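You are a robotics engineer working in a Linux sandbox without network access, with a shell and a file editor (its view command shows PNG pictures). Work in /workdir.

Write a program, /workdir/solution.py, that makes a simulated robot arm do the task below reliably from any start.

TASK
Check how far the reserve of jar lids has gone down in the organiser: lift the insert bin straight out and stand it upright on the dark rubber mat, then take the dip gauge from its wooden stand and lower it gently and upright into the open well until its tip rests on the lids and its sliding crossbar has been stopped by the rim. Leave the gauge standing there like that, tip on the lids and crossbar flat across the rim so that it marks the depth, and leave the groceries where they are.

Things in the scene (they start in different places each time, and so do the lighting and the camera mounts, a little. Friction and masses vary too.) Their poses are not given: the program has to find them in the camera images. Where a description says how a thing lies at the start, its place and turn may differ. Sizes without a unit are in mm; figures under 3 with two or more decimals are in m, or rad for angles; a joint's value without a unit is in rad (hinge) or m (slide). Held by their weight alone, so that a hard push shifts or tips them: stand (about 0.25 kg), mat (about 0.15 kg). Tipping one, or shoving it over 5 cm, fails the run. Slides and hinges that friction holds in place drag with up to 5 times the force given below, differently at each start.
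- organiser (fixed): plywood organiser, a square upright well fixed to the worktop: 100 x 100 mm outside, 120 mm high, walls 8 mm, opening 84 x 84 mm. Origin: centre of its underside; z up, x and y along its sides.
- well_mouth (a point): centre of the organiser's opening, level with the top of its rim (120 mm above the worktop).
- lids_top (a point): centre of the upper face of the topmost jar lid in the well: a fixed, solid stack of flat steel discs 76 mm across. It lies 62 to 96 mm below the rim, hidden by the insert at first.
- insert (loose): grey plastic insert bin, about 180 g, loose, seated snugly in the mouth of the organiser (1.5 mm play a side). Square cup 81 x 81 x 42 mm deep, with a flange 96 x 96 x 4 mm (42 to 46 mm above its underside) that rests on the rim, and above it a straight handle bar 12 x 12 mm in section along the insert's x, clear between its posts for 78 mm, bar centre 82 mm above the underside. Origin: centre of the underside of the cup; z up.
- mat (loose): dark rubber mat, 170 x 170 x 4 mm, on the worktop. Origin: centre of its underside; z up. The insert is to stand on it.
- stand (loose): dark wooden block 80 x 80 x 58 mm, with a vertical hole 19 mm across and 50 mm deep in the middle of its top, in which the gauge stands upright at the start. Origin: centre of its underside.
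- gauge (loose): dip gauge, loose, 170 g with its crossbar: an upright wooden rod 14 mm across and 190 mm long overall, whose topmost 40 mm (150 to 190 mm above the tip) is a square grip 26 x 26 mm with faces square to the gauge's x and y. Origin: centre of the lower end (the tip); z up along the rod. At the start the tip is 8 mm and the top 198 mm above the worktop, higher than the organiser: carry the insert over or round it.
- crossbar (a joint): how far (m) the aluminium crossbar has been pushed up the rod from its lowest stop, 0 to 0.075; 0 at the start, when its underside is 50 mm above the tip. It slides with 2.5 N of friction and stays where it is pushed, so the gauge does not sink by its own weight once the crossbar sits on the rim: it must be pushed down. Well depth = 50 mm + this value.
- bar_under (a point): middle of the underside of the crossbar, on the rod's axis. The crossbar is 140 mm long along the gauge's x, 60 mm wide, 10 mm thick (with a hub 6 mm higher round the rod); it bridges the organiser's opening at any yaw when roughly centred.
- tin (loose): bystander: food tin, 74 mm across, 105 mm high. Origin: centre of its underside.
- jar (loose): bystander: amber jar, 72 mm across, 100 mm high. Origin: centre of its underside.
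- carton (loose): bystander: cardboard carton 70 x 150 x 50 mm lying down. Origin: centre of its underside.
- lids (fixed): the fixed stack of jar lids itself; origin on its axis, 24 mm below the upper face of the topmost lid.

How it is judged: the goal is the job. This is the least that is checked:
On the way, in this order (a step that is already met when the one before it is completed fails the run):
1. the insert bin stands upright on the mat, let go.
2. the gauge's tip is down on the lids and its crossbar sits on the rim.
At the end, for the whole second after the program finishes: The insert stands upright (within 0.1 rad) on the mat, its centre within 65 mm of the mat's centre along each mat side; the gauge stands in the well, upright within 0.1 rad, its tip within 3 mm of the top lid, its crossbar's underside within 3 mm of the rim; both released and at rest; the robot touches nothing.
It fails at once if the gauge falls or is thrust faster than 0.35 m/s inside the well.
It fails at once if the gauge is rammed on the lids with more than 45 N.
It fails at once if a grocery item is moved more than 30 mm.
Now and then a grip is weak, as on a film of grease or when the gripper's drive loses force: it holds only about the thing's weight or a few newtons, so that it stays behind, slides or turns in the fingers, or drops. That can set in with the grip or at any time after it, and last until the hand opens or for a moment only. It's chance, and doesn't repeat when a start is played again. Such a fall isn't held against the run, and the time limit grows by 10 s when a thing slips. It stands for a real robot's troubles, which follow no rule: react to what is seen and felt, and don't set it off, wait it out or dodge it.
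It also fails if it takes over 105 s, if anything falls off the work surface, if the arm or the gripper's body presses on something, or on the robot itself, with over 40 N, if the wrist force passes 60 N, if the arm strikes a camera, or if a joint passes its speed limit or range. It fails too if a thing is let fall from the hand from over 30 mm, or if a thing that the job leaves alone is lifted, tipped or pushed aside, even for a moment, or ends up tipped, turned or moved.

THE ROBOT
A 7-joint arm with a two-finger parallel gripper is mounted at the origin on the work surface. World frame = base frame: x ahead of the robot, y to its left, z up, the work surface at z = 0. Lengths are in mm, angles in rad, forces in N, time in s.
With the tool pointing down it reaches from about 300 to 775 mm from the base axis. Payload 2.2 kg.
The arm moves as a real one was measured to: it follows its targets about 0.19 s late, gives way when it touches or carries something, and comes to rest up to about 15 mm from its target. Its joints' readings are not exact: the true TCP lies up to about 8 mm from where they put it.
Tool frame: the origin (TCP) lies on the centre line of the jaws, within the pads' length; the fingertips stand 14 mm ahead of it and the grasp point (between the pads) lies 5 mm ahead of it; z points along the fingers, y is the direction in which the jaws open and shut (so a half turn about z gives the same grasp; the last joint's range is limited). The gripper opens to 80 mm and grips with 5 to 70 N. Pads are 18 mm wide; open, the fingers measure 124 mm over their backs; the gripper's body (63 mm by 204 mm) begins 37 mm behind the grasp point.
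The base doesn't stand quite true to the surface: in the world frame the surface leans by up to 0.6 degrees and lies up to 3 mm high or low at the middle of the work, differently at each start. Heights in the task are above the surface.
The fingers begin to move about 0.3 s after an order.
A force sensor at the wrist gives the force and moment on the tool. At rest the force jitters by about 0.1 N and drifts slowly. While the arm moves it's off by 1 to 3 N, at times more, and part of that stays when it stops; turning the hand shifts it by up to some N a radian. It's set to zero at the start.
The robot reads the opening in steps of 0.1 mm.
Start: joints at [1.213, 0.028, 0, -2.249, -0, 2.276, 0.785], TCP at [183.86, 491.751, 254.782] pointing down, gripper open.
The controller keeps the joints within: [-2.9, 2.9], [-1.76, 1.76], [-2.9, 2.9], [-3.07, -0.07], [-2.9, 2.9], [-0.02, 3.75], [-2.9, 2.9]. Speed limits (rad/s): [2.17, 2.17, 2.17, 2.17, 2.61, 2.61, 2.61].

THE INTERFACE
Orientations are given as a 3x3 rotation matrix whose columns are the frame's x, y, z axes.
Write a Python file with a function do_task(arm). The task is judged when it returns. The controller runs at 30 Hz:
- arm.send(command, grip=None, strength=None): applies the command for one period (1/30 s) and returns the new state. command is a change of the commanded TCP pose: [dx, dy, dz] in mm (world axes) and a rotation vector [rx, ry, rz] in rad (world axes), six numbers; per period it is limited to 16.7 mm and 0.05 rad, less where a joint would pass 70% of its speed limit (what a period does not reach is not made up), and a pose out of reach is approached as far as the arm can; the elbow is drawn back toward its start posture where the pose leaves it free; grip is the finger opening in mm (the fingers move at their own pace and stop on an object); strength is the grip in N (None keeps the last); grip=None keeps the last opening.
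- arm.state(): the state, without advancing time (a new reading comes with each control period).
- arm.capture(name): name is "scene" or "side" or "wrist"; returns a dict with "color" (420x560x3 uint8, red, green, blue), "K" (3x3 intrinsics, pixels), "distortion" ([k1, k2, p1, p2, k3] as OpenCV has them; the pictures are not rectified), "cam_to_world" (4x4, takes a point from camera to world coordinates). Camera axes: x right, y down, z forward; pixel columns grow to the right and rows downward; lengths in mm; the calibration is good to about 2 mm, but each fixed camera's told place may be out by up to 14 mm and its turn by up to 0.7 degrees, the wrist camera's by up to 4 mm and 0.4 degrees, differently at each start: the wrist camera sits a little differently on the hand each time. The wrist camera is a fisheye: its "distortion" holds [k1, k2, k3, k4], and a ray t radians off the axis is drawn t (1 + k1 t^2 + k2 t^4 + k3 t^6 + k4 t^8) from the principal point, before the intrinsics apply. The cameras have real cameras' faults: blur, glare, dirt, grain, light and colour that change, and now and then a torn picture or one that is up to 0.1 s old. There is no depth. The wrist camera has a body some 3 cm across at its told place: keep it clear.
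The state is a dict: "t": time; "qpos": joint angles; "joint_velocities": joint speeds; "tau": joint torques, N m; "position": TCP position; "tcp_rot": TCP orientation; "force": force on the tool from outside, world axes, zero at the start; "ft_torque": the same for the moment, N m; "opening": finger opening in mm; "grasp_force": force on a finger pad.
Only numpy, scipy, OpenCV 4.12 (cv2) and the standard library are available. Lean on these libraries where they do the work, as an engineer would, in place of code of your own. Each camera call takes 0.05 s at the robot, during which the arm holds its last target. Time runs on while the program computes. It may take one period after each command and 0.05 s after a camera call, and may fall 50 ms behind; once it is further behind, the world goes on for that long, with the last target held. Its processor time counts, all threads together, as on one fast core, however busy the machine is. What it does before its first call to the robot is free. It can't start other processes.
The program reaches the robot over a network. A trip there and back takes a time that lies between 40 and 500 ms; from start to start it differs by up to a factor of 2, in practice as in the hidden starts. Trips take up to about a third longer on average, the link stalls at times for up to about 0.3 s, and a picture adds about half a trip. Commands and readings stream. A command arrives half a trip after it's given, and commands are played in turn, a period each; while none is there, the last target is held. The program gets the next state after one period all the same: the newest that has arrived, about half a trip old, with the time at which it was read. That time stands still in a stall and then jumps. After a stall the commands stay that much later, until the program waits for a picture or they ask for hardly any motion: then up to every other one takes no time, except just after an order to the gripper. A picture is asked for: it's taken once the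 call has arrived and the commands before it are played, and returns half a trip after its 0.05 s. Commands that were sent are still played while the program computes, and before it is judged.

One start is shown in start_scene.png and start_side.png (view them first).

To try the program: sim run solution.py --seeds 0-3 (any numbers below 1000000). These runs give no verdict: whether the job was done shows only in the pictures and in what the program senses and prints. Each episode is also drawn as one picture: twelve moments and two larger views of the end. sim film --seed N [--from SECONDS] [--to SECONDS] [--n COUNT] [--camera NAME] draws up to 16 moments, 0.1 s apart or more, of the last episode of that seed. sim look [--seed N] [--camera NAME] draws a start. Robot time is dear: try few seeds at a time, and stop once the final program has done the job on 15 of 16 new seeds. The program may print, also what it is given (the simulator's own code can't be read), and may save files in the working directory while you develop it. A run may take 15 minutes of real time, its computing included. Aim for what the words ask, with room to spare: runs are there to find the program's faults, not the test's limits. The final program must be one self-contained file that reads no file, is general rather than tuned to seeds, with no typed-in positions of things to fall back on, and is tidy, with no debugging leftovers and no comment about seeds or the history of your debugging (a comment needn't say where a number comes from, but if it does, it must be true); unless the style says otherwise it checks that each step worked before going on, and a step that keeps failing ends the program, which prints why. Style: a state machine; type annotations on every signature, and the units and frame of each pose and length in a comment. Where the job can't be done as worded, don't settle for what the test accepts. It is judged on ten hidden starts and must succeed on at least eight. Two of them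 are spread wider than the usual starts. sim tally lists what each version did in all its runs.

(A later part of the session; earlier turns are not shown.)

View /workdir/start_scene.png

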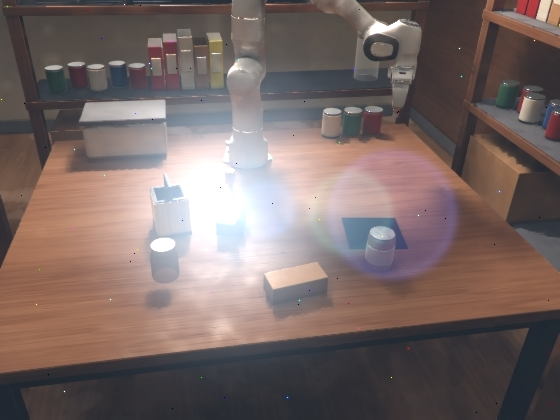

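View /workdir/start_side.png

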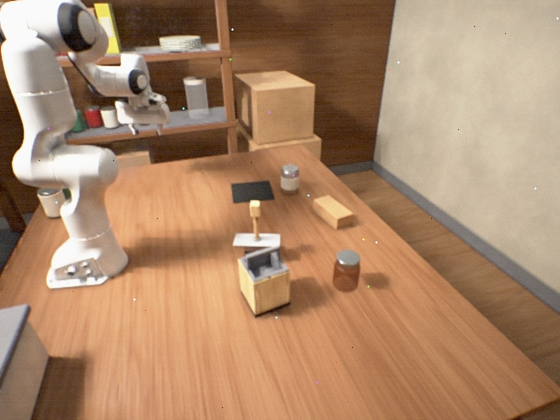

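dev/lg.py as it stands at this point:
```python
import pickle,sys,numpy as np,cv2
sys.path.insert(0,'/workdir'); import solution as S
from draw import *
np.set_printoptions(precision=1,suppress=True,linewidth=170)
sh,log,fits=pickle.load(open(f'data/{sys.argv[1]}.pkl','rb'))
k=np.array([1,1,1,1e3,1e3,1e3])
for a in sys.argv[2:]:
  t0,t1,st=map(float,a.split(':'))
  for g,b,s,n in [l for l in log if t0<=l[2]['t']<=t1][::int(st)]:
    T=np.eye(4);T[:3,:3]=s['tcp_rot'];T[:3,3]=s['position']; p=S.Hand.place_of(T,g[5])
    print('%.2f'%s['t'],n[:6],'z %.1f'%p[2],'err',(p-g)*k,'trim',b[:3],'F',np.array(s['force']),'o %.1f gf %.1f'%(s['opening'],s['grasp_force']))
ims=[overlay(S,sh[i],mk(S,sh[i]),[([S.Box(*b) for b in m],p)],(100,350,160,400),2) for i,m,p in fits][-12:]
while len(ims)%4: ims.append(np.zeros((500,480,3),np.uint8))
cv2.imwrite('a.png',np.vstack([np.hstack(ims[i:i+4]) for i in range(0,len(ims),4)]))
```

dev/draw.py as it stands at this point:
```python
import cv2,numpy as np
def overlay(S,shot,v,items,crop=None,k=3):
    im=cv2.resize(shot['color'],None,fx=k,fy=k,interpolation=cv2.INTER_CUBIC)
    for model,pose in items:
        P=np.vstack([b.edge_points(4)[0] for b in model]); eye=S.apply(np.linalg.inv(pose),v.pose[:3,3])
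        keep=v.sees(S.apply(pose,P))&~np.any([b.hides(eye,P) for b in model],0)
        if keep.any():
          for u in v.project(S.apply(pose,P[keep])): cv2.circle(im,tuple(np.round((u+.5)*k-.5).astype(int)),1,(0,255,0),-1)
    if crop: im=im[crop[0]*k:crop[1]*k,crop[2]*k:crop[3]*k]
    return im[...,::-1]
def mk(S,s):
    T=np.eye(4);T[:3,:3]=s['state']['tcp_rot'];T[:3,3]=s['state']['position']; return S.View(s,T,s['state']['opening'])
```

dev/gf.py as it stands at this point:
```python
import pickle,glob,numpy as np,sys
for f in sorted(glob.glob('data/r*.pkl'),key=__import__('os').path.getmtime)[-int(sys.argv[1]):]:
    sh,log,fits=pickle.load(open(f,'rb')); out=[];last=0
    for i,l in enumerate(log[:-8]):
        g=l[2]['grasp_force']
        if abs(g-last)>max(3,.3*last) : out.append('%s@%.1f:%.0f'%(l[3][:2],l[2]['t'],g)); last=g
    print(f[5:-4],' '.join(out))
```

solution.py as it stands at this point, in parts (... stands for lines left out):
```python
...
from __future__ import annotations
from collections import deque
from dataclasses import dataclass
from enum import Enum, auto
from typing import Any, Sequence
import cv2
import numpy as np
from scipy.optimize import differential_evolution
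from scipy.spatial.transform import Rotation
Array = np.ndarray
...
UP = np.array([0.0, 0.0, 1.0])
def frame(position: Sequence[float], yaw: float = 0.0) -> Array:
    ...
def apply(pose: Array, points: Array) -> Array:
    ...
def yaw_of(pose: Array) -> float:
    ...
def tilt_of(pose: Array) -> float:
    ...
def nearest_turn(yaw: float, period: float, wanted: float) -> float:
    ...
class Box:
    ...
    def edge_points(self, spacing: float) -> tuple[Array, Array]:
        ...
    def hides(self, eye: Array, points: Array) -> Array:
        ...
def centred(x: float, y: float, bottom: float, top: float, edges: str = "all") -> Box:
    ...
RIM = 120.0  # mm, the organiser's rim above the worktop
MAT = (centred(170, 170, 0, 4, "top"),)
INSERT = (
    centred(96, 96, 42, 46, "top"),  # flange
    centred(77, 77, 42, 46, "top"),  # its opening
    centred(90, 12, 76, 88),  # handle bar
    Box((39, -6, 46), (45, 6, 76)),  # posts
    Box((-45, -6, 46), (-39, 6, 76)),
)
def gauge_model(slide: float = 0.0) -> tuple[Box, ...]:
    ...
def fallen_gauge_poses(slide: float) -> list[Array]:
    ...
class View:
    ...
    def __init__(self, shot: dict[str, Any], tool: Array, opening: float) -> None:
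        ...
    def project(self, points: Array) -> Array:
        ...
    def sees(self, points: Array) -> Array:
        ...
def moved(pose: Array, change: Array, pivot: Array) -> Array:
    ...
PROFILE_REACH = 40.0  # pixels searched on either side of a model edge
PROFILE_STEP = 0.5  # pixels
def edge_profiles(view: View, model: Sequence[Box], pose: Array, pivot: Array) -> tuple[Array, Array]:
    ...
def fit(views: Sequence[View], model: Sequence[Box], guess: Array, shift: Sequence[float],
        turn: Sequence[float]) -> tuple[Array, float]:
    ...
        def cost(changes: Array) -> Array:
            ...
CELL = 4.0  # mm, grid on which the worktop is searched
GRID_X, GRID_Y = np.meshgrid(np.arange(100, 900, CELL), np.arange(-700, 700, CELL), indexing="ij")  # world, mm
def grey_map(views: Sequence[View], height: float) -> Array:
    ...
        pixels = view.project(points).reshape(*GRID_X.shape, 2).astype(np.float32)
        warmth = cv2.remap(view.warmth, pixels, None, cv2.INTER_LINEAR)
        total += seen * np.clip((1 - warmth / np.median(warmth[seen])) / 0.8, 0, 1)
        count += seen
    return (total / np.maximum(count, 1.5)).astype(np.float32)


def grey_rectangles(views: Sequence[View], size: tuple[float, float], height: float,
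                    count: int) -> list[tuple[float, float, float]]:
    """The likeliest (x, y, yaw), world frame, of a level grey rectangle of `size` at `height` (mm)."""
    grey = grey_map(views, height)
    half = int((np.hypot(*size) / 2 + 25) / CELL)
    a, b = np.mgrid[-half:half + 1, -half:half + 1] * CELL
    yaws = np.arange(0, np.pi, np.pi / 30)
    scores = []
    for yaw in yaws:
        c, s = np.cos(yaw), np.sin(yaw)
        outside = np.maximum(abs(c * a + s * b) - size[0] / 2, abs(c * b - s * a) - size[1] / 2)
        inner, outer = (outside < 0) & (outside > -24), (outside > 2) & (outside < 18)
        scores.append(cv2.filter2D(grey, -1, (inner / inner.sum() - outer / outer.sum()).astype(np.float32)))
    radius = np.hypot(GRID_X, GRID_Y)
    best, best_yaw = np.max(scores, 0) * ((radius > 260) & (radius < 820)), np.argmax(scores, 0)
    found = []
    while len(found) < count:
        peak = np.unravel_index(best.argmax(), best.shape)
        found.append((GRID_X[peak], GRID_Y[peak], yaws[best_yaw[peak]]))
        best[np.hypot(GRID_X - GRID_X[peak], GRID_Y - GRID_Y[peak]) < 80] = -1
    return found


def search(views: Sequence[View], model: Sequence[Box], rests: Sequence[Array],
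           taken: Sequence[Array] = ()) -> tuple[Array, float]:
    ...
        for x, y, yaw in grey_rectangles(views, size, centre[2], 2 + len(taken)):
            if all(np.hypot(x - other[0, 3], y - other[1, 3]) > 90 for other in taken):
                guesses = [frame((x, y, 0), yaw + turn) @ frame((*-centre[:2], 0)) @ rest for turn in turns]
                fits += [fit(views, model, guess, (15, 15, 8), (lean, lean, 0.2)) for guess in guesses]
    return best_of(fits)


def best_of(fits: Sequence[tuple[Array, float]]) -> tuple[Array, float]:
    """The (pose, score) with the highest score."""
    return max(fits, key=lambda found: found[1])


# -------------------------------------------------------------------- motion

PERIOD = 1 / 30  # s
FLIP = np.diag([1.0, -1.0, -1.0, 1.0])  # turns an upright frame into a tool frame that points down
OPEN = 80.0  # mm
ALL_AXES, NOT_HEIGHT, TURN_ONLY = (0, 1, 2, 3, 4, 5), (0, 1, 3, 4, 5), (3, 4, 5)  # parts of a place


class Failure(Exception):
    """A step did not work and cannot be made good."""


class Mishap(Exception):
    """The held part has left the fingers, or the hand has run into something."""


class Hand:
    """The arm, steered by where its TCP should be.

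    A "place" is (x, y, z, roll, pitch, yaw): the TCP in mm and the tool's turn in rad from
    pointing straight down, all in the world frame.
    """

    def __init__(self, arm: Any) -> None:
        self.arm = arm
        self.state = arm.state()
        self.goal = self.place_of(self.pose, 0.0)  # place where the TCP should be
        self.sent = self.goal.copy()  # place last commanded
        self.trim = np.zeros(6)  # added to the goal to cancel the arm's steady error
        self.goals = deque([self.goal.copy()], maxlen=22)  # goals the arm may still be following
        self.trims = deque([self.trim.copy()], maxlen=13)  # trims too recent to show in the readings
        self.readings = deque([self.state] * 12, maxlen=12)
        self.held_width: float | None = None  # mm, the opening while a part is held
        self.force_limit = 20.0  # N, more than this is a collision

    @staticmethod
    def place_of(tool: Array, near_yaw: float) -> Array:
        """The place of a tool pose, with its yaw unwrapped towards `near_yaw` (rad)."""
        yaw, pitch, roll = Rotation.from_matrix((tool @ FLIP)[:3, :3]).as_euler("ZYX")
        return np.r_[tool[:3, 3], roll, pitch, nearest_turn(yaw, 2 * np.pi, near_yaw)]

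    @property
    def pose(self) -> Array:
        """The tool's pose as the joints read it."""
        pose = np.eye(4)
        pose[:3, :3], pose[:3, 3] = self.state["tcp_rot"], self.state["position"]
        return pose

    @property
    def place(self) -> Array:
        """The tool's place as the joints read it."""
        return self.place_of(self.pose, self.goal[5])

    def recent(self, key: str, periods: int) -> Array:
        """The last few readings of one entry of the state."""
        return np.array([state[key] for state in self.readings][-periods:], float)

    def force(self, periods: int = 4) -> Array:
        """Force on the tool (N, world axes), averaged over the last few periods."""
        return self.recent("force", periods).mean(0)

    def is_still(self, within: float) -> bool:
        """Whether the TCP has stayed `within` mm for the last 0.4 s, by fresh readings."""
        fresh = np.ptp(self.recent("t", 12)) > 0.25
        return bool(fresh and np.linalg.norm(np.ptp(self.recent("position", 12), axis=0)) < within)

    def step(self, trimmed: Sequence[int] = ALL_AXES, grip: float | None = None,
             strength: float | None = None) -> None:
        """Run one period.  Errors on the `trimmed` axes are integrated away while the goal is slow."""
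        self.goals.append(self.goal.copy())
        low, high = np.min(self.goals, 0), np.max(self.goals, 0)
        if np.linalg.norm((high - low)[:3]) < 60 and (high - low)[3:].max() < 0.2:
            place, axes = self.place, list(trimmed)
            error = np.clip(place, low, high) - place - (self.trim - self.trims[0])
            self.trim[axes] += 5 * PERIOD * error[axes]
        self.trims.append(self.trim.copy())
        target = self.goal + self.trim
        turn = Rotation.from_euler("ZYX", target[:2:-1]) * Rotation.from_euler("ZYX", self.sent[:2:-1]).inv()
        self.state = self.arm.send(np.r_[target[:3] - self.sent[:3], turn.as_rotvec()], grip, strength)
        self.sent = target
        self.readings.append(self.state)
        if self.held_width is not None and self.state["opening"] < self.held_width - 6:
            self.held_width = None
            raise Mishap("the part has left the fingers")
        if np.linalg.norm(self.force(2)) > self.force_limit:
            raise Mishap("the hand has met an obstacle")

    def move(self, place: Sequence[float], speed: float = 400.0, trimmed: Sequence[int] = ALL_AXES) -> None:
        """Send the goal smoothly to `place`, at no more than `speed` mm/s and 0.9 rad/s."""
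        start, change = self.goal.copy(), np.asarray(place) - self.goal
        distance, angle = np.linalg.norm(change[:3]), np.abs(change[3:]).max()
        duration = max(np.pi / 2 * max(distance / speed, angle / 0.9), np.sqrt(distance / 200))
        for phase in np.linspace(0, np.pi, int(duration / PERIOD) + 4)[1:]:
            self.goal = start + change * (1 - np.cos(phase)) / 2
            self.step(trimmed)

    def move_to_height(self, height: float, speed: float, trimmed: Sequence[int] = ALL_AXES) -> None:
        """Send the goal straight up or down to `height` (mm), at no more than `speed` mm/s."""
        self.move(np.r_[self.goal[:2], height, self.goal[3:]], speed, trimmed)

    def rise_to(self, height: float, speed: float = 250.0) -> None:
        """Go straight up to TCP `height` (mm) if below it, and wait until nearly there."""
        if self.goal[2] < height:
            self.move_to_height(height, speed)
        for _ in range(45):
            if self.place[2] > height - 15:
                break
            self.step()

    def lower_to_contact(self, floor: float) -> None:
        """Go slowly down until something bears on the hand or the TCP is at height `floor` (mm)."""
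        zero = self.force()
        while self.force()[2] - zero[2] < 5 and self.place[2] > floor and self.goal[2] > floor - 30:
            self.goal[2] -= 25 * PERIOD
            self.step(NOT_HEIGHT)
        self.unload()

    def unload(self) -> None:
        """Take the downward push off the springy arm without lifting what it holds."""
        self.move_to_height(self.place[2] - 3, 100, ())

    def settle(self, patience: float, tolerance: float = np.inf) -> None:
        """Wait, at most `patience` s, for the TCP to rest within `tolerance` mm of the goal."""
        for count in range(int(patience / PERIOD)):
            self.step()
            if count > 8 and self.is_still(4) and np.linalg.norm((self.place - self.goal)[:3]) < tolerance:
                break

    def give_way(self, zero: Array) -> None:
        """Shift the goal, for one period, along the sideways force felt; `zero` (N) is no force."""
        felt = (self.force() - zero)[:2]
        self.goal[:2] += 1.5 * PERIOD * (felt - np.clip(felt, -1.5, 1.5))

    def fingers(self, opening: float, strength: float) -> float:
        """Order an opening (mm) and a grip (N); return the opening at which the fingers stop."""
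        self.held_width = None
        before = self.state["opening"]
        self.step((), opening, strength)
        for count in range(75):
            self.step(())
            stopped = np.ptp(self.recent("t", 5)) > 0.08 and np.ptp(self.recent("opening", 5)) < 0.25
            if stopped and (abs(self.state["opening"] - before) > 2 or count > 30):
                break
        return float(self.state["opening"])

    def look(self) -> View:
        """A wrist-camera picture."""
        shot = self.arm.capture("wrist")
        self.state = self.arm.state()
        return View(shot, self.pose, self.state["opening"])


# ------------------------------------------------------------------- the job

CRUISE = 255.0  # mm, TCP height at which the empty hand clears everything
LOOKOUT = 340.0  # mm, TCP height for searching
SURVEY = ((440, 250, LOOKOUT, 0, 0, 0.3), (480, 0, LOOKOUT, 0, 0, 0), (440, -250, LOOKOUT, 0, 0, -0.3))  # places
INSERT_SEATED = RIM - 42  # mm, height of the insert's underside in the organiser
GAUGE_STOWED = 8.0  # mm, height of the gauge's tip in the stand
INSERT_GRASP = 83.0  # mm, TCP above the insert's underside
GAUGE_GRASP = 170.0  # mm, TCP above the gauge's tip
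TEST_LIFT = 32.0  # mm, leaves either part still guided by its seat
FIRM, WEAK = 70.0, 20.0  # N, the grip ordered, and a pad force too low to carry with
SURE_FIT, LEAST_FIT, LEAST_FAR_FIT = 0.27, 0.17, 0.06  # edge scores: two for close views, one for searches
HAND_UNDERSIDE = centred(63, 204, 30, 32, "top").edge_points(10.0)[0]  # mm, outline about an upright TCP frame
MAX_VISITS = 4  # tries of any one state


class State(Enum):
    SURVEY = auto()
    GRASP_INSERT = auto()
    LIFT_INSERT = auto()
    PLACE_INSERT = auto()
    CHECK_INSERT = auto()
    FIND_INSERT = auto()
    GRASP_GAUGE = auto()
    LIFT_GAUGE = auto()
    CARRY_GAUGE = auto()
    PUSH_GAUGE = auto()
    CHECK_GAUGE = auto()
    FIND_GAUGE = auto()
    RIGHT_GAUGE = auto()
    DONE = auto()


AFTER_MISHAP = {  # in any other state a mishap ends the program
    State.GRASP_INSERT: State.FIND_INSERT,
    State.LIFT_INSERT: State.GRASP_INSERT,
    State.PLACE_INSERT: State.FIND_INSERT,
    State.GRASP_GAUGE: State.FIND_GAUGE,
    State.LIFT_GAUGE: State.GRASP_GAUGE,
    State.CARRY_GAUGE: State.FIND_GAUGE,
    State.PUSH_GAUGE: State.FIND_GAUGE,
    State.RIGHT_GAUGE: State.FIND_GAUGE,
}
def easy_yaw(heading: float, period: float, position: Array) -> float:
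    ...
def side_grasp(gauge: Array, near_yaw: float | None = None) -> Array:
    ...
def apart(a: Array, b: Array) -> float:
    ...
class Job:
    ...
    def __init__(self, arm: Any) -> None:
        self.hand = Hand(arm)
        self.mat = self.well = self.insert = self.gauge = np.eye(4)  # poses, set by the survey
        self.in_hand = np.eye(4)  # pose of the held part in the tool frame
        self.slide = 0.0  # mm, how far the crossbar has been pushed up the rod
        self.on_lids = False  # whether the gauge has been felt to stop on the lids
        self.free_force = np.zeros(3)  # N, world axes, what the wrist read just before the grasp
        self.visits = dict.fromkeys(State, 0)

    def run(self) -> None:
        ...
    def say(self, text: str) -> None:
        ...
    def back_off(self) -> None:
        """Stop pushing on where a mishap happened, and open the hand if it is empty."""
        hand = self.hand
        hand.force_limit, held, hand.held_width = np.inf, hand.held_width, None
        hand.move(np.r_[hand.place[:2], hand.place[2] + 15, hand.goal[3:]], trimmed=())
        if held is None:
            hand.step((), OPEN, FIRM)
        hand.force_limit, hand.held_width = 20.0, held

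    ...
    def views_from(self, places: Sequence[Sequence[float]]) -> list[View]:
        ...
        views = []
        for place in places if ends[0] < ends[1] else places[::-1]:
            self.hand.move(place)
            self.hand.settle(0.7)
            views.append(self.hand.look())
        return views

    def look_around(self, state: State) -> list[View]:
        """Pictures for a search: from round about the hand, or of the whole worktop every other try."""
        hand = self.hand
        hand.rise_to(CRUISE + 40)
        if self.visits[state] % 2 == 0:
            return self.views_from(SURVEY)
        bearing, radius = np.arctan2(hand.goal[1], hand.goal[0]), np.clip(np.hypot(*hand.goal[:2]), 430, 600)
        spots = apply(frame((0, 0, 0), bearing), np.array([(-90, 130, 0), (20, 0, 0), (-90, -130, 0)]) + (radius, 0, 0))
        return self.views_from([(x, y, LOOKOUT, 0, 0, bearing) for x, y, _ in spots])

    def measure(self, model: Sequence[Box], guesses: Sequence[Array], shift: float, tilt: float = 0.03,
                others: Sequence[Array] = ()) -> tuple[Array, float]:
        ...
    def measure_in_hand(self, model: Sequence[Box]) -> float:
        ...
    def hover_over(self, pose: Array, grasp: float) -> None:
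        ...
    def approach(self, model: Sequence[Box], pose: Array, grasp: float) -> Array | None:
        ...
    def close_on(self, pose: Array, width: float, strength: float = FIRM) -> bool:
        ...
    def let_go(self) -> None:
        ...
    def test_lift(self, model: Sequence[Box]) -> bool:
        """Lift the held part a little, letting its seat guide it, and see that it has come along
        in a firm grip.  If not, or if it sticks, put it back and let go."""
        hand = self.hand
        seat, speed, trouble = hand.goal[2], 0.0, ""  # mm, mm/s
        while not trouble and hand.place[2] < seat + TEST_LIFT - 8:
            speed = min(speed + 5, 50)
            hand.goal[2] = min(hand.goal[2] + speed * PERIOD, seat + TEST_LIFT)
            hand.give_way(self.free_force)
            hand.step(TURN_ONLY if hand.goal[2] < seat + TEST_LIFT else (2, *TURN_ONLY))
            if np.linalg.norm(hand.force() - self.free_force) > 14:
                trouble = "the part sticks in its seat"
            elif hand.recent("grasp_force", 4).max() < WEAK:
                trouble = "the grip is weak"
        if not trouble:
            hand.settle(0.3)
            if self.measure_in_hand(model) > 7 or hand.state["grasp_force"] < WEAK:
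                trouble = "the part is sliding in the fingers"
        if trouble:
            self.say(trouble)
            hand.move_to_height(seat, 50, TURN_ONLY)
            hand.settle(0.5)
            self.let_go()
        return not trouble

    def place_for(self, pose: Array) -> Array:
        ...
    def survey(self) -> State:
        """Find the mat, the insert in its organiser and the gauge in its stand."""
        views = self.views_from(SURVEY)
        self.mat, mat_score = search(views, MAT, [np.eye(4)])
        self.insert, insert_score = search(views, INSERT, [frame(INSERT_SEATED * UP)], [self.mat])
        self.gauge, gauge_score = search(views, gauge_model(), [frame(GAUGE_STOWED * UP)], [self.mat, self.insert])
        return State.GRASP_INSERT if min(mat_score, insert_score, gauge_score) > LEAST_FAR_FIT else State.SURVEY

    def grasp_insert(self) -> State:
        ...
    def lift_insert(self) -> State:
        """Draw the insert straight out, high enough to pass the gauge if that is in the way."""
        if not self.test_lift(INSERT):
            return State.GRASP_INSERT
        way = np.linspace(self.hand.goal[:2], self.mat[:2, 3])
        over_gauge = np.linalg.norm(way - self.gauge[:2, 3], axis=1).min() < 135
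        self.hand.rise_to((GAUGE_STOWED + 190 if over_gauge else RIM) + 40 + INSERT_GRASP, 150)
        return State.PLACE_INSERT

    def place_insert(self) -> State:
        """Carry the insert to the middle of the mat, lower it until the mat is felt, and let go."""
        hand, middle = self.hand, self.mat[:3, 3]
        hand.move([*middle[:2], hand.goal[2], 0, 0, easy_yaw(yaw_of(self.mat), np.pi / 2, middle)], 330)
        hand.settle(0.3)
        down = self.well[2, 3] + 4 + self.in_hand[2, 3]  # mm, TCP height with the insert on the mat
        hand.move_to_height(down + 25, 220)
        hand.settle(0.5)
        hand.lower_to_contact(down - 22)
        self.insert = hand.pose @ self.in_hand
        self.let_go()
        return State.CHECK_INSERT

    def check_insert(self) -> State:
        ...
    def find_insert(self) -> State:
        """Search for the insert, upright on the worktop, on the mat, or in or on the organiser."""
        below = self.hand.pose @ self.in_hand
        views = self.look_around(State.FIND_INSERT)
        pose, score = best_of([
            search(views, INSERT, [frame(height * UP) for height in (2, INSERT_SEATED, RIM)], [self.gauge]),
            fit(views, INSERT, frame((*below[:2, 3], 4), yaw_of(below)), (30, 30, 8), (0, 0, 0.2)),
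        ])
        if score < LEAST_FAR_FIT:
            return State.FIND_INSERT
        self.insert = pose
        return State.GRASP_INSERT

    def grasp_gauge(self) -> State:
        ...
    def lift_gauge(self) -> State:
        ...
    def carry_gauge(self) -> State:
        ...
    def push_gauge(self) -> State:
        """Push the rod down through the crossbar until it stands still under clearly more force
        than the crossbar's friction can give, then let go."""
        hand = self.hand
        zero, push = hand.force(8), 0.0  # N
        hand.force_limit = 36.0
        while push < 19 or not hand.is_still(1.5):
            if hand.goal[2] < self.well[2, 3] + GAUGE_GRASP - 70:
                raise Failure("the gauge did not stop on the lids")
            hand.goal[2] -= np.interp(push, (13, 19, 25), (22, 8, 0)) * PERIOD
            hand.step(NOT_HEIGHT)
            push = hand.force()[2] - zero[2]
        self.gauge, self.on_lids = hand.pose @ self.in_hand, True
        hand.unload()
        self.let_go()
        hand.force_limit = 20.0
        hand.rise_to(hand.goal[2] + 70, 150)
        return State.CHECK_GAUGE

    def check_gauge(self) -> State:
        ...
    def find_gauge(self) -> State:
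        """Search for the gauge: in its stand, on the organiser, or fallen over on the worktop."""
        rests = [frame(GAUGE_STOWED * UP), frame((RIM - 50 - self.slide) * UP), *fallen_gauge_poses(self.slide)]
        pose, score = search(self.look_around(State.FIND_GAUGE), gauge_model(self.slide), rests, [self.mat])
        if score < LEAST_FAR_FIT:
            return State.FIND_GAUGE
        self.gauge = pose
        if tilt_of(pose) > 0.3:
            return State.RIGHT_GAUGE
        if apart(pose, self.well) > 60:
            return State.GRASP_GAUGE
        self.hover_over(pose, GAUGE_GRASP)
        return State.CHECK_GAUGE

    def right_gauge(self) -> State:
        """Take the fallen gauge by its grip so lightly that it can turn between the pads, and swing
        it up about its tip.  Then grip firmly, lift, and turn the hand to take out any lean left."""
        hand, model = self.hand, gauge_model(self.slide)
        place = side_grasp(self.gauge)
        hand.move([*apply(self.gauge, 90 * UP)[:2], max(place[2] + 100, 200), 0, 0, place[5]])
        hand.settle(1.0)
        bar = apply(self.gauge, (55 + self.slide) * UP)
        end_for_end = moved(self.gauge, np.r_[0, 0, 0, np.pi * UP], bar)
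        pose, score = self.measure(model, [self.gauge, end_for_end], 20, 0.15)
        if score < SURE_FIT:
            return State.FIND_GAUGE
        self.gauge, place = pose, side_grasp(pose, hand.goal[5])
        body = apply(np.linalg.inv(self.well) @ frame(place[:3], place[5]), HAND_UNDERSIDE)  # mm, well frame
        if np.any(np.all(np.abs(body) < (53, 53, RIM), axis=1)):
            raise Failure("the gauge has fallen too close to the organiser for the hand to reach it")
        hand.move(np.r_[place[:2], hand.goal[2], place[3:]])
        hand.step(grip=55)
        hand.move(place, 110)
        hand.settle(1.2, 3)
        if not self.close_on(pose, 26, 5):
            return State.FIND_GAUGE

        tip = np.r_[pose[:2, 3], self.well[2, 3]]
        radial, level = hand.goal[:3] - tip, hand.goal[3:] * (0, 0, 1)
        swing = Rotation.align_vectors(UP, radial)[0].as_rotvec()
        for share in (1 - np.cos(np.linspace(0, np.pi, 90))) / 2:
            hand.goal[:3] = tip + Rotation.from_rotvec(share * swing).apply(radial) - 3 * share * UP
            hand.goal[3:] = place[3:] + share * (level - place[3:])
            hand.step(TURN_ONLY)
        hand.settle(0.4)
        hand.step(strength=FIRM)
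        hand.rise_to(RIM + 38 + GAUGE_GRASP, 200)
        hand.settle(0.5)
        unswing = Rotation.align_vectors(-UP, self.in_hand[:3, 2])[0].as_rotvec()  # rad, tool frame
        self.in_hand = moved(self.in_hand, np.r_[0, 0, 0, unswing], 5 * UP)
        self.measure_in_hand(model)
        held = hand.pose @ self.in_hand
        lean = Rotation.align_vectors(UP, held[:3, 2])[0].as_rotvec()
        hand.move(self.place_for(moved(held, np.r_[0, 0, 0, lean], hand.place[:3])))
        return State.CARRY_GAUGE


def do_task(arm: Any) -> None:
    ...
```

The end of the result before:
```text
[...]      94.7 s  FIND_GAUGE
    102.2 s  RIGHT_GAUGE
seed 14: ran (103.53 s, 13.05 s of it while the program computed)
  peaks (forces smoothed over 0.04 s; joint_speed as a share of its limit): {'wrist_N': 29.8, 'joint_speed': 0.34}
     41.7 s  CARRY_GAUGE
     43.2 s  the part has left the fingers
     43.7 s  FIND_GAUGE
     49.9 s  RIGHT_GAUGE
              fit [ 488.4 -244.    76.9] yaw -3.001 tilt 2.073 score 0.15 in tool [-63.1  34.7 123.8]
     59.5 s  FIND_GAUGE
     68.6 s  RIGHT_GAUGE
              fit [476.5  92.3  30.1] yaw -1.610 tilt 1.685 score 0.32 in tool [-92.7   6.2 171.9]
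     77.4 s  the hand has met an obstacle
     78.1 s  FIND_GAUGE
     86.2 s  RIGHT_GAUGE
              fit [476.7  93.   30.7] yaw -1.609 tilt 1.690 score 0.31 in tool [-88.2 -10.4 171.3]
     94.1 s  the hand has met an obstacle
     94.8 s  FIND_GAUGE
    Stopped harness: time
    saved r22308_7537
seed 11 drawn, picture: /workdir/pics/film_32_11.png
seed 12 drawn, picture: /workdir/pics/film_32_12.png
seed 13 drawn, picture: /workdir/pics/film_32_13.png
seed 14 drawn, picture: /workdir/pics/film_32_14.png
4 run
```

```bash
cd /workdir/dev; python3 - <<'EOF'
import pickle,cv2,numpy as np
rows=[]
for f in ('r22224_7535','r22272_7536','r22308_7537'):
    sh,log,fits=pickle.load(open(f'data/{f}.pkl','rb'))
    print([round(s['state']['t'],1) for s in sh])
    v=[s['color'][:330,40:520] for s in sh if s['state']['t']>43][:4]
    rows.append(np.hstack(v))
cv2.imwrite('b.png',np.vstack(rows)[...,::-1])
EOF
python3 lg.py r22272_7536 56:66:10
```

View /workdir/dev/b.png

View /workdir/pics/film_32_13.png

```text
[2.6, 4.9, 7.1, 10.9, 12.8, 18.5, 28.4, 28.8, 33.4, 35.2, 41.3, 47.7, 49.7, 51.8, 58.1]
[2.5, 4.6, 6.7, 10.2, 11.7, 17.0, 28.7, 29.0, 31.2, 32.8, 37.6, 43.2, 45.1, 47.0, 54.8, 64.1, 64.5, 70.8, 80.1]
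[2.6, 4.9, 7.2, 11.7, 13.5, 19.6, 30.3, 30.8, 33.5, 35.3, 40.2, 45.7, 47.8, 49.9, 59.0, 59.5, 64.0, 66.3, 68.6, 74.1, 81.8, 83.9, 86.2, 91.1, 98.7, 101.0]
56.01 RIGHT_ z 249.2 err [ -1.    0.6  17.5 -23.5  -0.6   1.3] trim [2.3 0.9 1.2] F [-0.5 -0.   0.3] o 78.9 gf 0.0
56.33 RIGHT_ z 234.6 err [-2.   1.2 35.6 -1.   2.6  1.9] trim [3.5 0.3 1.2] F [ 0.2 -0.   0.4] o 55.4 gf 0.0
56.67 RIGHT_ z 201.5 err [ 1.4  0.2 31.5  6.   1.7  1.9] trim [3.6 0.1 1.2] F [ 0.   0.3 -0. ] o 55.0 gf 0.0
57.01 RIGHT_ z 171.6 err [ 2.   0.9 11.6  8.   2.7  3.1] trim [ 2.3 -0.3  1.2] F [0.  0.4 0.4] o 55.0 gf 0.0
57.33 RIGHT_ z 161.7 err [1.5 0.1 1.7 4.9 1.4 1.3] trim [ 1.6 -0.5  1.2] F [-0.3 -0.   0.2] o 55.0 gf 0.0
57.67 RIGHT_ z 161.6 err [ 1.6 -0.5  1.6  2.5  0.1  0.4] trim [ 1.1 -0.2  1.2] F [-0.2  0.1  0.4] o 55.0 gf 0.0
58.01 RIGHT_ z 161.1 err [ 1.4 -0.2  1.1  2.1 -0.7  0.6] trim [ 1.1 -0.2  1.2] F [-0.3  0.1  0.4] o 51.6 gf 0.0
58.34 RIGHT_ z 161.2 err [ 1.6 -0.1  1.2  1.3 -1.6  0.5] trim [ 1.1 -0.2  1.2] F [-0.4  0.2  1.2] o 26.0 gf 5.0
58.67 RIGHT_ z 161.1 err [ 1.2 -1.3  0.4  3.7 -2.1  0.4] trim [ 1.1 -0.2  1.2] F [-0.4  0.   0.7] o 26.0 gf 5.0
59.00 RIGHT_ z 161.1 err [-0.2 -6.5 -2.9 12.9 -2.8  1.6] trim [ 1.1 -0.2  1.2] F [-0.6 -0.2  0.7] o 26.0 gf 5.0
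59.34 RIGHT_ z 161.6 err [ -0.7 -13.4  -7.3  22.8  -5.3   8.9] trim [ 1.1 -0.2  1.2] F [-1.3 -1.3  0.4] o 26.0 gf 5.0
59.67 RIGHT_ z 163.2 err [ -0.8 -16.5 -11.   30.6  -8.7  10.3] trim [ 1.1 -0.2  1.2] F [-0.   0.6 -1.7] o 26.0 gf 5.0
60.00 RIGHT_ z 168.2 err [ -0.8 -17.9 -10.3  35.1 -10.2   1.1] trim [ 1.1 -0.2  1.2] F [-0.5 -0.2 -1.6] o 26.0 gf 5.0
60.34 RIGHT_ z 173.0 err [ -0.4 -15.9  -8.4  36.2 -12.5  -4.2] trim [ 1.1 -0.2  1.2] F [-0.4  0.4 -1.1] o 26.0 gf 5.0
60.67 RIGHT_ z 175.6 err [  0.  -13.5  -6.9  33.7  -5.5  -2.7] trim [ 1.1 -0.2  1.2] F [ 0.4  0.3 -1.5] o 26.0 gf 5.0
61.00 RIGHT_ z 176.7 err [ 0.9 -9.9 -6.  28.7 -1.1 -1.1] trim [ 1.1 -0.2  1.2] F [ 0.   0.  -1.5] o 26.0 gf 5.0
61.33 RIGHT_ z 176.8 err [ 2.2 -5.  -5.8 21.4  0.6 -0.5] trim [ 1.1 -0.2  1.2] F [-0.3  0.1 -1.3] o 26.0 gf 5.0
61.67 RIGHT_ z 176.8 err [ 3.2 -1.  -5.9 15.9  0.4 -0.1] trim [-1.2 -0.2  5.7] F [-0.4  0.1 -1.4] o 26.0 gf 5.0
62.00 RIGHT_ z 180.8 err [  1.9  -0.7 -14.3   9.6  -0.6   0.2] trim [-2.2 -0.1  6.5] F [ 0.  -0.3 -1.2] o 25.5 gf 70.0
62.34 RIGHT_ z 193.1 err [  3.6  -0.3 -53.  -10.6  -5.8   1.5] trim [-3.1  0.1  6.4] F [-0.2 -0.5 -2. ] o 25.5 gf 70.0
62.67 RIGHT_ z 241.2 err [  0.8   0.5 -62.2 -16.5  -3.1   3.2] trim [-3.1  0.1  6.4] F [-1.1 -0.5 -1.4] o 25.5 gf 70.0
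63.01 RIGHT_ z 298.3 err [ -0.2   0.8 -29.7 -27.6  -2.6   3.4] trim [-3.1  0.1  6.4] F [-0.6  0.4 -0.9] o 25.5 gf 70.0
63.33 RIGHT_ z 321.2 err [ -0.4   1.   -6.8 -24.   -0.    3.4] trim [-2.5 -0.6  6.4] F [-0.3  0.5 -1.1] o 25.5 gf 70.0
63.67 RIGHT_ z 325.9 err [ -1.9   0.6  -2.1 -16.8   2.4   2.1] trim [-2.2 -0.9  6.8] F [-0.2  0.8 -1.3] o 25.5 gf 70.0
```

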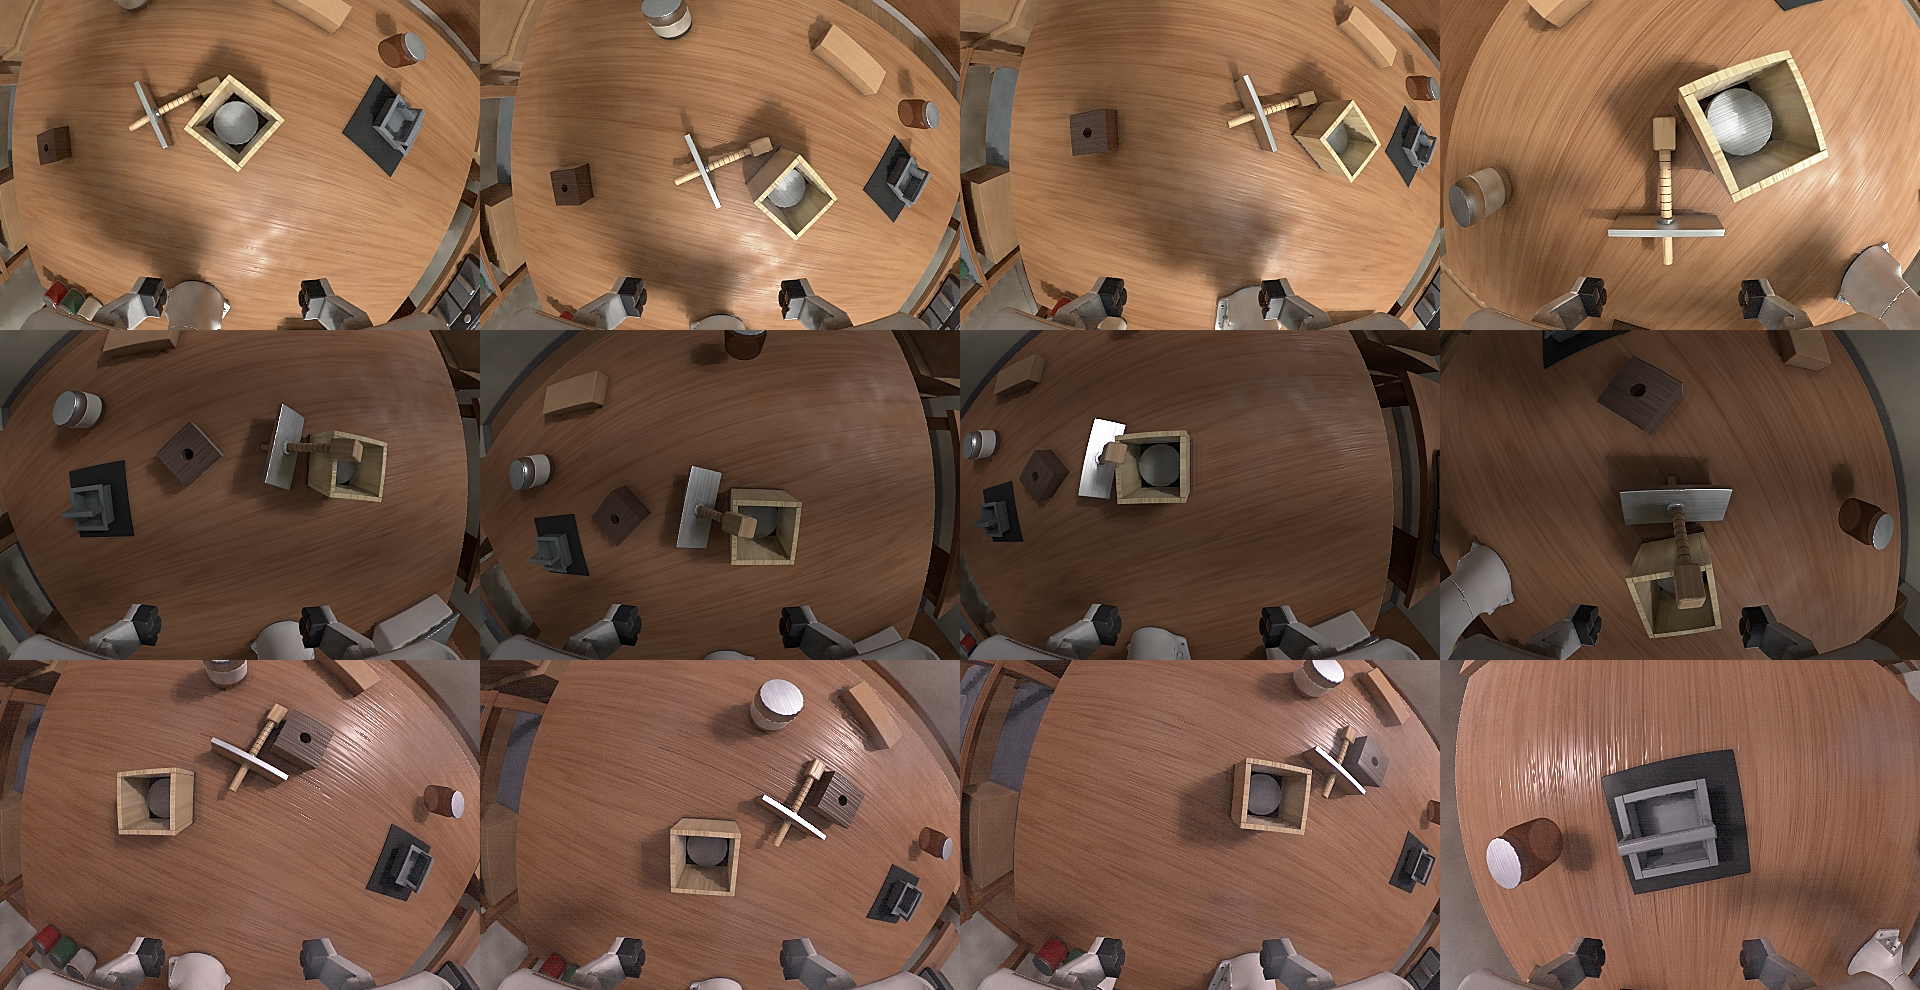

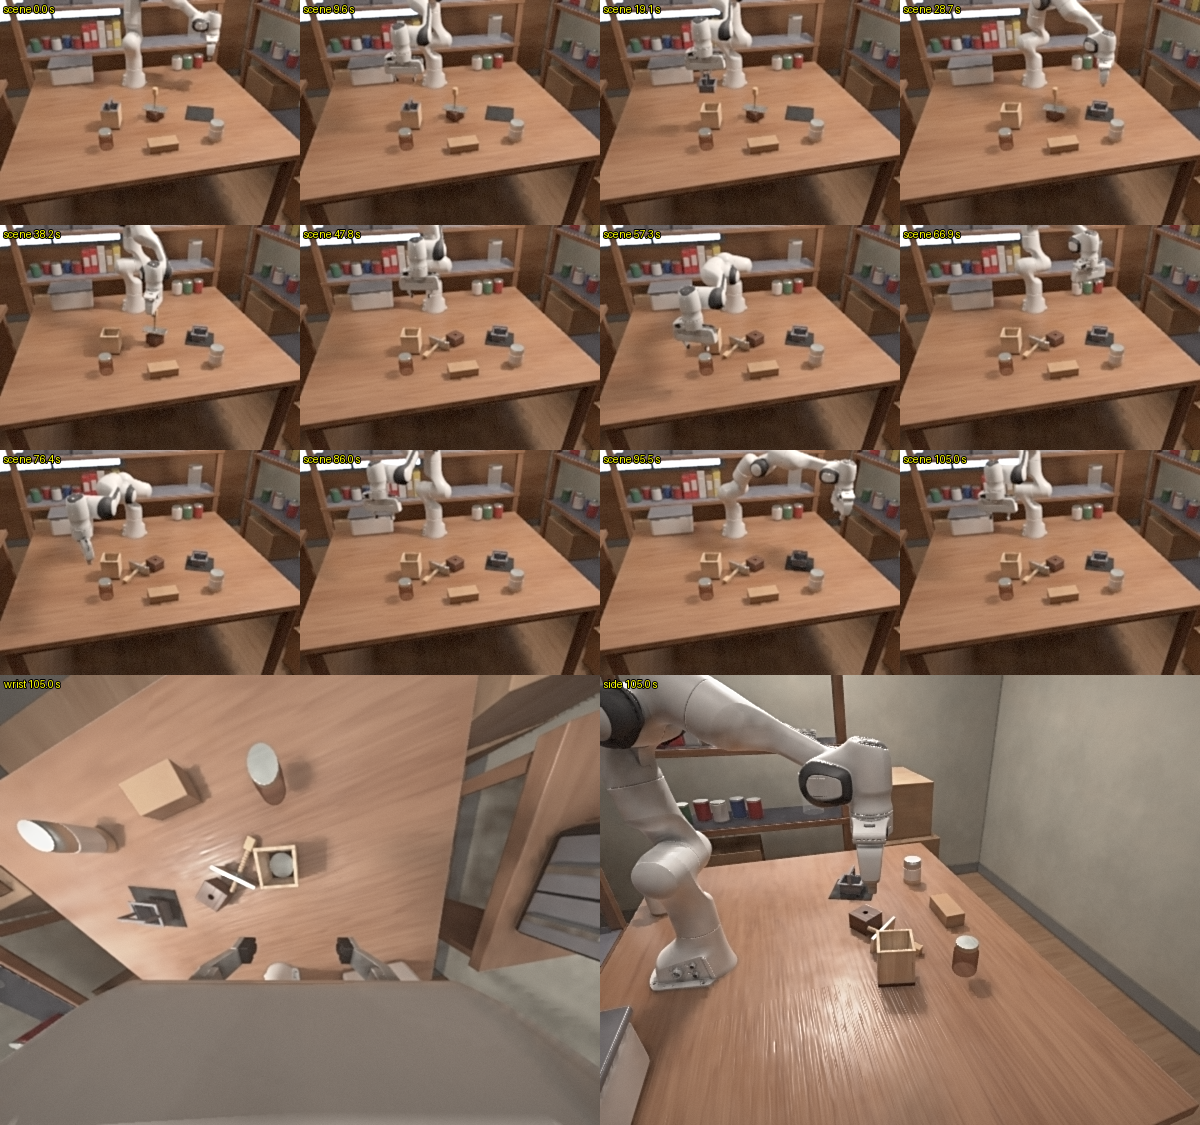

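```bash
cd /workdir; python3 - <<'EOF'
s=open('solution.py').read()
def rep(a,b):
    global s
    assert s.count(a)==1,(a,s.count(a)); s=s.replace(a,b)
def between(a,b,new):
    global s
    i=s.index(a); j=s.index(b,i); s=s[:i]+new+s[j:]
between("def grey_rectangles(","def best_of(",'''def around(pose: Array, radius: float) -> Array:
    """Which cells of the grid lie within `radius` mm of a pose."""
    return np.hypot(GRID_X - pose[0, 3], GRID_Y - pose[1, 3]) < radius


IN_REACH = around(np.eye(4), 820) & ~around(np.eye(4), 260)


def grey_rectangles(views: Sequence[View], size: Array, height: float, area: Array) -> list[Array]:
    """The three likeliest poses, on the worktop within `area`, of a level grey rectangle that
    measures `size` and lies at `height` (mm)."""
    grey = grey_map(views, height)
    half = int((np.hypot(*size) / 2 + 25) / CELL)
    a, b = np.mgrid[-half:half + 1, -half:half + 1] * CELL
    yaws = np.arange(0, np.pi, np.pi / 30)
    scores = []
    for yaw in yaws:
        c, s = np.cos(yaw), np.sin(yaw)
        outside = np.maximum(abs(c * a + s * b) - size[0] / 2, abs(c * b - s * a) - size[1] / 2)
        inner, outer = (outside < 0) & (outside > -24), (outside > 2) & (outside < 18)
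        scores.append(cv2.filter2D(grey, -1, (inner / inner.sum() - outer / outer.sum()).astype(np.float32)))
    best, best_yaw = np.where(area, np.max(scores, 0), -1), np.argmax(scores, 0)
    found = []
    for _ in range(3):
        peak = np.unravel_index(best.argmax(), best.shape)
        found.append(frame((GRID_X[peak], GRID_Y[peak], 0), yaws[best_yaw[peak]]))
        best[around(found[-1], 60)] = -1
    return found


def search(views: Sequence[View], model: Sequence[Box], rests: Sequence[Array], area: Array) -> tuple[Array, float]:
    """Pose and edge score of a part that lies as in one of the poses `rests`, but anywhere in
    `area` and at any heading.  The model's first box is the grey one."""
    fits = []
    for rest in rests:
        grey = apply(rest, model[0].edge_points(4.0)[0])
        size, centre = np.maximum(np.ptp(grey[:, :2], axis=0), 24), grey.mean(0)
        lean, circle = (0.0, np.pi) if tilt_of(rest) < 0.01 else (0.15, 2 * np.pi)
        for spot in grey_rectangles(views, size, centre[2], area):
            for turn in np.arange(0, circle, np.pi / 2 if np.ptp(size) < 20 else np.pi):
                guess = spot @ frame((0, 0, 0), turn) @ frame((*-centre[:2], 0)) @ rest
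                fits.append(fit(views, model, guess, (15, 15, 8), (lean, lean, 0.2)))
    return best_of(fits)


''')
between("        self.mat, mat_score = search(","        return State.GRASP_INSERT if min(",'''        self.mat, mat_score = search(views, MAT, [np.eye(4)], IN_REACH)
        area = IN_REACH & ~around(self.mat, 110)
        self.insert, insert_score = search(views, INSERT, [frame(INSERT_SEATED * UP)], area)
        area &= ~around(self.insert, 90)
        self.gauge, gauge_score = search(views, gauge_model(), [frame(GAUGE_STOWED * UP)], area)
        self.stand = frame((*self.gauge[:2, 3], 0))
''')
rep("self.mat = self.well = self.insert = self.gauge = np.eye(4)  # poses, set by the survey","self.mat = self.well = self.stand = self.insert = self.gauge = np.eye(4)  # poses, once seen")
between("        below = self.hand.pose @ self.in_hand","        if score < LEAST_FAR_FIT:",'''        area = self.search_area(self.insert) & ~around(self.stand, 70)
        views = self.look_around(State.FIND_INSERT)
        pose, score = best_of([
            search(views, INSERT, [frame(height * UP) for height in (2, INSERT_SEATED, RIM)], area),
            fit(views, INSERT, frame((*self.insert[:2, 3], 4), yaw_of(self.insert)), (30, 30, 8), (0, 0, 0.2)),
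        ])
''')
rep("area = self.search_area(self.insert) & ~around(self.stand, 70)","area = self.search_area(State.FIND_INSERT) & ~around(self.stand, 70)")
rep('''        pose, score = search(self.look_around(State.FIND_GAUGE), gauge_model(self.slide), rests, [self.mat])
''','''        area = self.search_area(State.FIND_GAUGE) & ~around(self.insert, 110)
        pose, score = search(self.look_around(State.FIND_GAUGE), gauge_model(self.slide), rests, area)
''')
rep('''    def look_around(self''','''    def search_area(self, state: State) -> Array:
        """Grid cells for a search: those round about the hand, or all in reach every other try."""
        return IN_REACH & around(self.hand.pose, 260 if self.visits[state] % 2 else np.inf)

    def look_around(self''')
rep('''        hand.settle(0.3)
        down =''','''        hand.settle(0.3)
        self.insert = hand.pose @ self.in_hand
        down =''')
rep("way - self.gauge[:2, 3]","way - self.stand[:2, 3]")
between("        body = apply(np.linalg.inv(self.well)","        hand.move(np.r_[place[:2], hand.goal[2], place[3:]])",'''        body = apply(frame(place[:3], place[5]), HAND_UNDERSIDE)
        for obstacle, size in ((self.well, (53, 53, RIM)), (self.stand, (50, 50, 62))):  # size: its own frame, mm
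            if np.all(np.abs(apply(np.linalg.inv(obstacle), body)) < size, axis=1).any():
                raise Failure("the gauge has fallen where the hand has no room to reach it")
''')
between("\n        tip = np.r_[pose","        unswing =",'''        hand.move([*(place[:2] + pose[:2, 3]) / 2, RIM + 38 + GAUGE_GRASP, 0, 0, place[5]], 130)
        hand.step(strength=FIRM)
        hand.settle(0.8)
''')
rep('''so lightly that it can turn between the pads, and swing
        it up about its tip.  Then grip firmly, lift, and turn the hand to take out any lean left."""''','''so lightly that it swings down between the pads as it is
        lifted.  Then grip it firmly and turn the hand to take out the lean that is left."""''')
rep('''        lean = Rotation.align_vectors(UP, held''','''        if tilt_of(held) > 1.0:
            raise Failure("the gauge hangs too far from upright to be set in the well")
        lean = Rotation.align_vectors(UP, held''')
between("        zero = self.force()\n        while self.force()[2]","    def unload(",'''        zero = self.force()
        while self.place[2] > floor and self.goal[2] > floor - 30:
            if self.force()[2] - zero[2] > 4 and np.ptp(self.recent("position", 4)[:, 2]) < 1:
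                break
            self.goal[2] -= 25 * PERIOD
            self.step(NOT_HEIGHT)
        self.unload()

''')
rep('''            hand.move_to_height(seat, 50, TURN_ONLY)
            hand.settle(0.5)
''','''            hand.lower_to_contact(seat + 1)
''')
rep("self.force_limit = 20.0  # N, more than this is a collision","self.force_limit = COLLISION  # N")
rep("hand.force_limit, hand.held_width = 20.0, held","hand.force_limit, hand.held_width = COLLISION, held")
rep("hand.force_limit = 20.0","hand.force_limit = COLLISION")
rep("hand.force_limit = 36.0","hand.force_limit = HARDEST_PUSH")
rep("OPEN = 80.0  # mm\n","OPEN = 80.0  # mm\nCOLLISION, HARDEST_PUSH = 24.0, 36.0  # N, wrist force that stops the hand: as a rule, and when pushing the gauge\n")
open('solution.py','w').write(s)
EOF
cd dev; cat > t3.py <<'EOF'
import pickle,glob,sys,time; sys.path.insert(0,'/workdir'); import solution as S
from draw import *
np.set_printoptions(precision=0,suppress=True)
bo=S.best_of; last=[]
def b2(f):
    global last; last=f; return bo(f)
S.best_of=b2
def rep():
    p,s=bo(last); o=max([x[1] for x in last if S.apart(x[0],p)>40]+[0]); return '%s %.2f/%.2f'%(p[:2,3],s,o)
for f in sorted(glob.glob('data/r*.pkl')):
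    sh,log,fits=pickle.load(open(f,'rb')); V=[mk(S,s) for s in sh[:3]]
    m,_=S.search(V,S.MAT,[np.eye(4)],S.IN_REACH); a=rep(); area=S.IN_REACH&~S.around(m,110)
    i,_=S.search(V,S.INSERT,[S.frame(78*S.UP)],area); b=rep(); area&=~S.around(i,90)
    g,_=S.search(V,S.gauge_model(),[S.frame(8*S.UP)],area); c=rep()
    print(f[5:-4],a,b,c,'d %.0f %.0f %.0f'%(S.apart(m,i),S.apart(m,g),S.apart(i,g)),'err',fits[0][2][:2,3]-i[:2,3], 'minscore')
    fg=[l for l in log if l[3]=='FIND_GAUGE']
    if fg and len(sh)>12:
        t0=fg[0][2]['t']; V=[mk(S,s) for s in sh if s['state']['t']>t0][:3]; t=time.process_time()
        p,s=S.search(V,S.gauge_model(),[S.frame(8*S.UP),S.frame(70*S.UP),*S.fallen_gauge_poses(0)],S.IN_REACH&S.around(S.frame(fg[0][2]['position']),260)&~S.around(m,110))
        print('    FALLEN',rep(),S.tilt_of(p),time.process_time()-t)
EOF
python3 t3.py
```

```text
r21213_7176 [415. 200.] 0.34/0.11 [563. -63.] 0.11/0.04 [ 510. -299.] 0.23/0.08 d 302 508 241 err [-2.  1.] minscore
r21215_7173 [395. 268.] 0.31/0.20 [ 444. -256.] 0.16/0.04 [517.  71.] 0.21/0.07 d 526 232 335 err [-7.  5.] minscore
r21215_7175 [ 552. -412.] 0.34/0.18 [545. 305.] 0.15/0.04 [615.  33.] 0.21/0.08 d 717 449 281 err [ 5. -0.] minscore
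r21328_10887 [ 490. -265.] 0.34/0.19 [475. 327.] 0.16/0.04 [445.  61.] 0.24/0.11 d 592 329 268 err [11. -0.] minscore
r21328_10889 [597. 376.] 0.28/0.12 [649. -81.] 0.16/0.04 [ 489. -380.] 0.24/0.10 d 460 764 339 err [-4. -2.] minscore
r21332_10891 [612. -38.] 0.24/0.17 [ 399. -237.] 0.14/0.04 [617. 187.] 0.18/0.07 d 292 224 477 err [-10.   3.] minscore
r21336_10888 [ 509. -106.] 0.29/0.15 [ 519. -339.] 0.14/0.05 [508. 279.] 0.24/0.05 d 233 385 618 err [-11.   3.] minscore
    FALLEN [507. 277.] 0.24/0.14 8.025904303488489e-07 22.097699163
r21407_13518 [517. 208.] 0.29/0.16 [ 515. -220.] 0.16/0.04 [584. -86.] 0.22/0.09 d 428 301 151 err [-7.  2.] minscore
r21411_13526 [ 403. -316.] 0.35/0.17 [575. 149.] 0.11/0.04 [480. 281.] 0.22/0.08 d 496 602 163 err [4. 0.] minscore
r21413_13609 [564. 264.] 0.24/0.14 [ 514. -403.] 0.12/0.04 [608.  -5.] 0.18/0.07 d 669 273 409 err [-15.  -3.] minscore
r21413_13666 [461. 282.] 0.34/0.19 [ 434. -355.] 0.17/0.07 [ 615. -123.] 0.23/0.07 d 638 434 294 err [-5.  2.] minscore
r21804_21747 [498. 325.] 0.25/0.15 [ 511. -219.] 0.15/0.04 [490.  48.] 0.19/0.09 d 544 277 268 err [-7.  2.] minscore
    FALLEN [496. -77.] 0.25/0.12 0.6004828902448156 20.29650372200001
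r21979_29247 [ 441. -185.] 0.37/0.19 [536. 118.] 0.14/0.04 [554. 358.] 0.22/0.10 d 318 554 241 err [ 6. -1.] minscore
r21981_29251 [ 471. -304.] 0.29/0.13 [458. -83.] 0.14/0.05 [507. 274.] 0.22/0.08 d 221 580 361 err [-1.  3.] minscore
r21986_29246 [ 524. -349.] 0.31/0.15 [419. 208.] 0.16/0.06 [607.  27.] 0.22/0.11 d 566 384 261 err [1. 2.] minscore
r22007_29250 [546. 260.] 0.29/0.18 [ 476. -411.] 0.14/0.04 [ 520. -117.] 0.21/0.06 d 675 378 297 err [-11.  12.] minscore
r22067_32053 [ 487. -269.] 0.31/0.18 [451.  64.] 0.15/0.05 [369. 379.] 0.23/0.05 d 335 659 325 err [3. 2.] minscore
r22068_31994 [ 359. -415.] 0.38/0.20 [501.  58.] 0.14/0.04 [449. 220.] 0.21/0.13 d 493 641 170 err [3. 2.] minscore
r22070_31997 [ 364. -382.] 0.39/0.10 [540. 302.] 0.12/0.04 [534. -86.] 0.25/0.07 d 707 341 389 err [ 7. -3.] minscore
r22085_454 [676.  53.] 0.23/0.13 [ 630. -240.] 0.14/0.06 [462. 395.] 0.21/0.06 d 297 403 657 err [-9.  1.] minscore
r22224_7535 [ 572. -337.] 0.32/0.18 [464. -18.] 0.16/0.05 [362. 428.] 0.16/0.07 d 337 794 458 err [2. 3.] minscore
    FALLEN [424. 179.] 0.23/0.16 1.6866381112137154 23.344253952000003
r22272_7536 [521. 297.] 0.31/0.10 [ 442. -213.] 0.18/0.05 [533.  47.] 0.21/0.05 d 517 251 276 err [-6.  4.] minscore
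    FALLEN [497. -88.] 0.25/0.12 0.54080345636028 22.506724589000015
r22308_7537 [ 524. -349.] 0.31/0.15 [419. 208.] 0.16/0.06 [607.  27.] 0.22/0.11 d 566 384 261 err [0. 2.] minscore
    FALLEN [602.  79.] 0.14/0.13 1.6946680227054685 23.331475498000003
```

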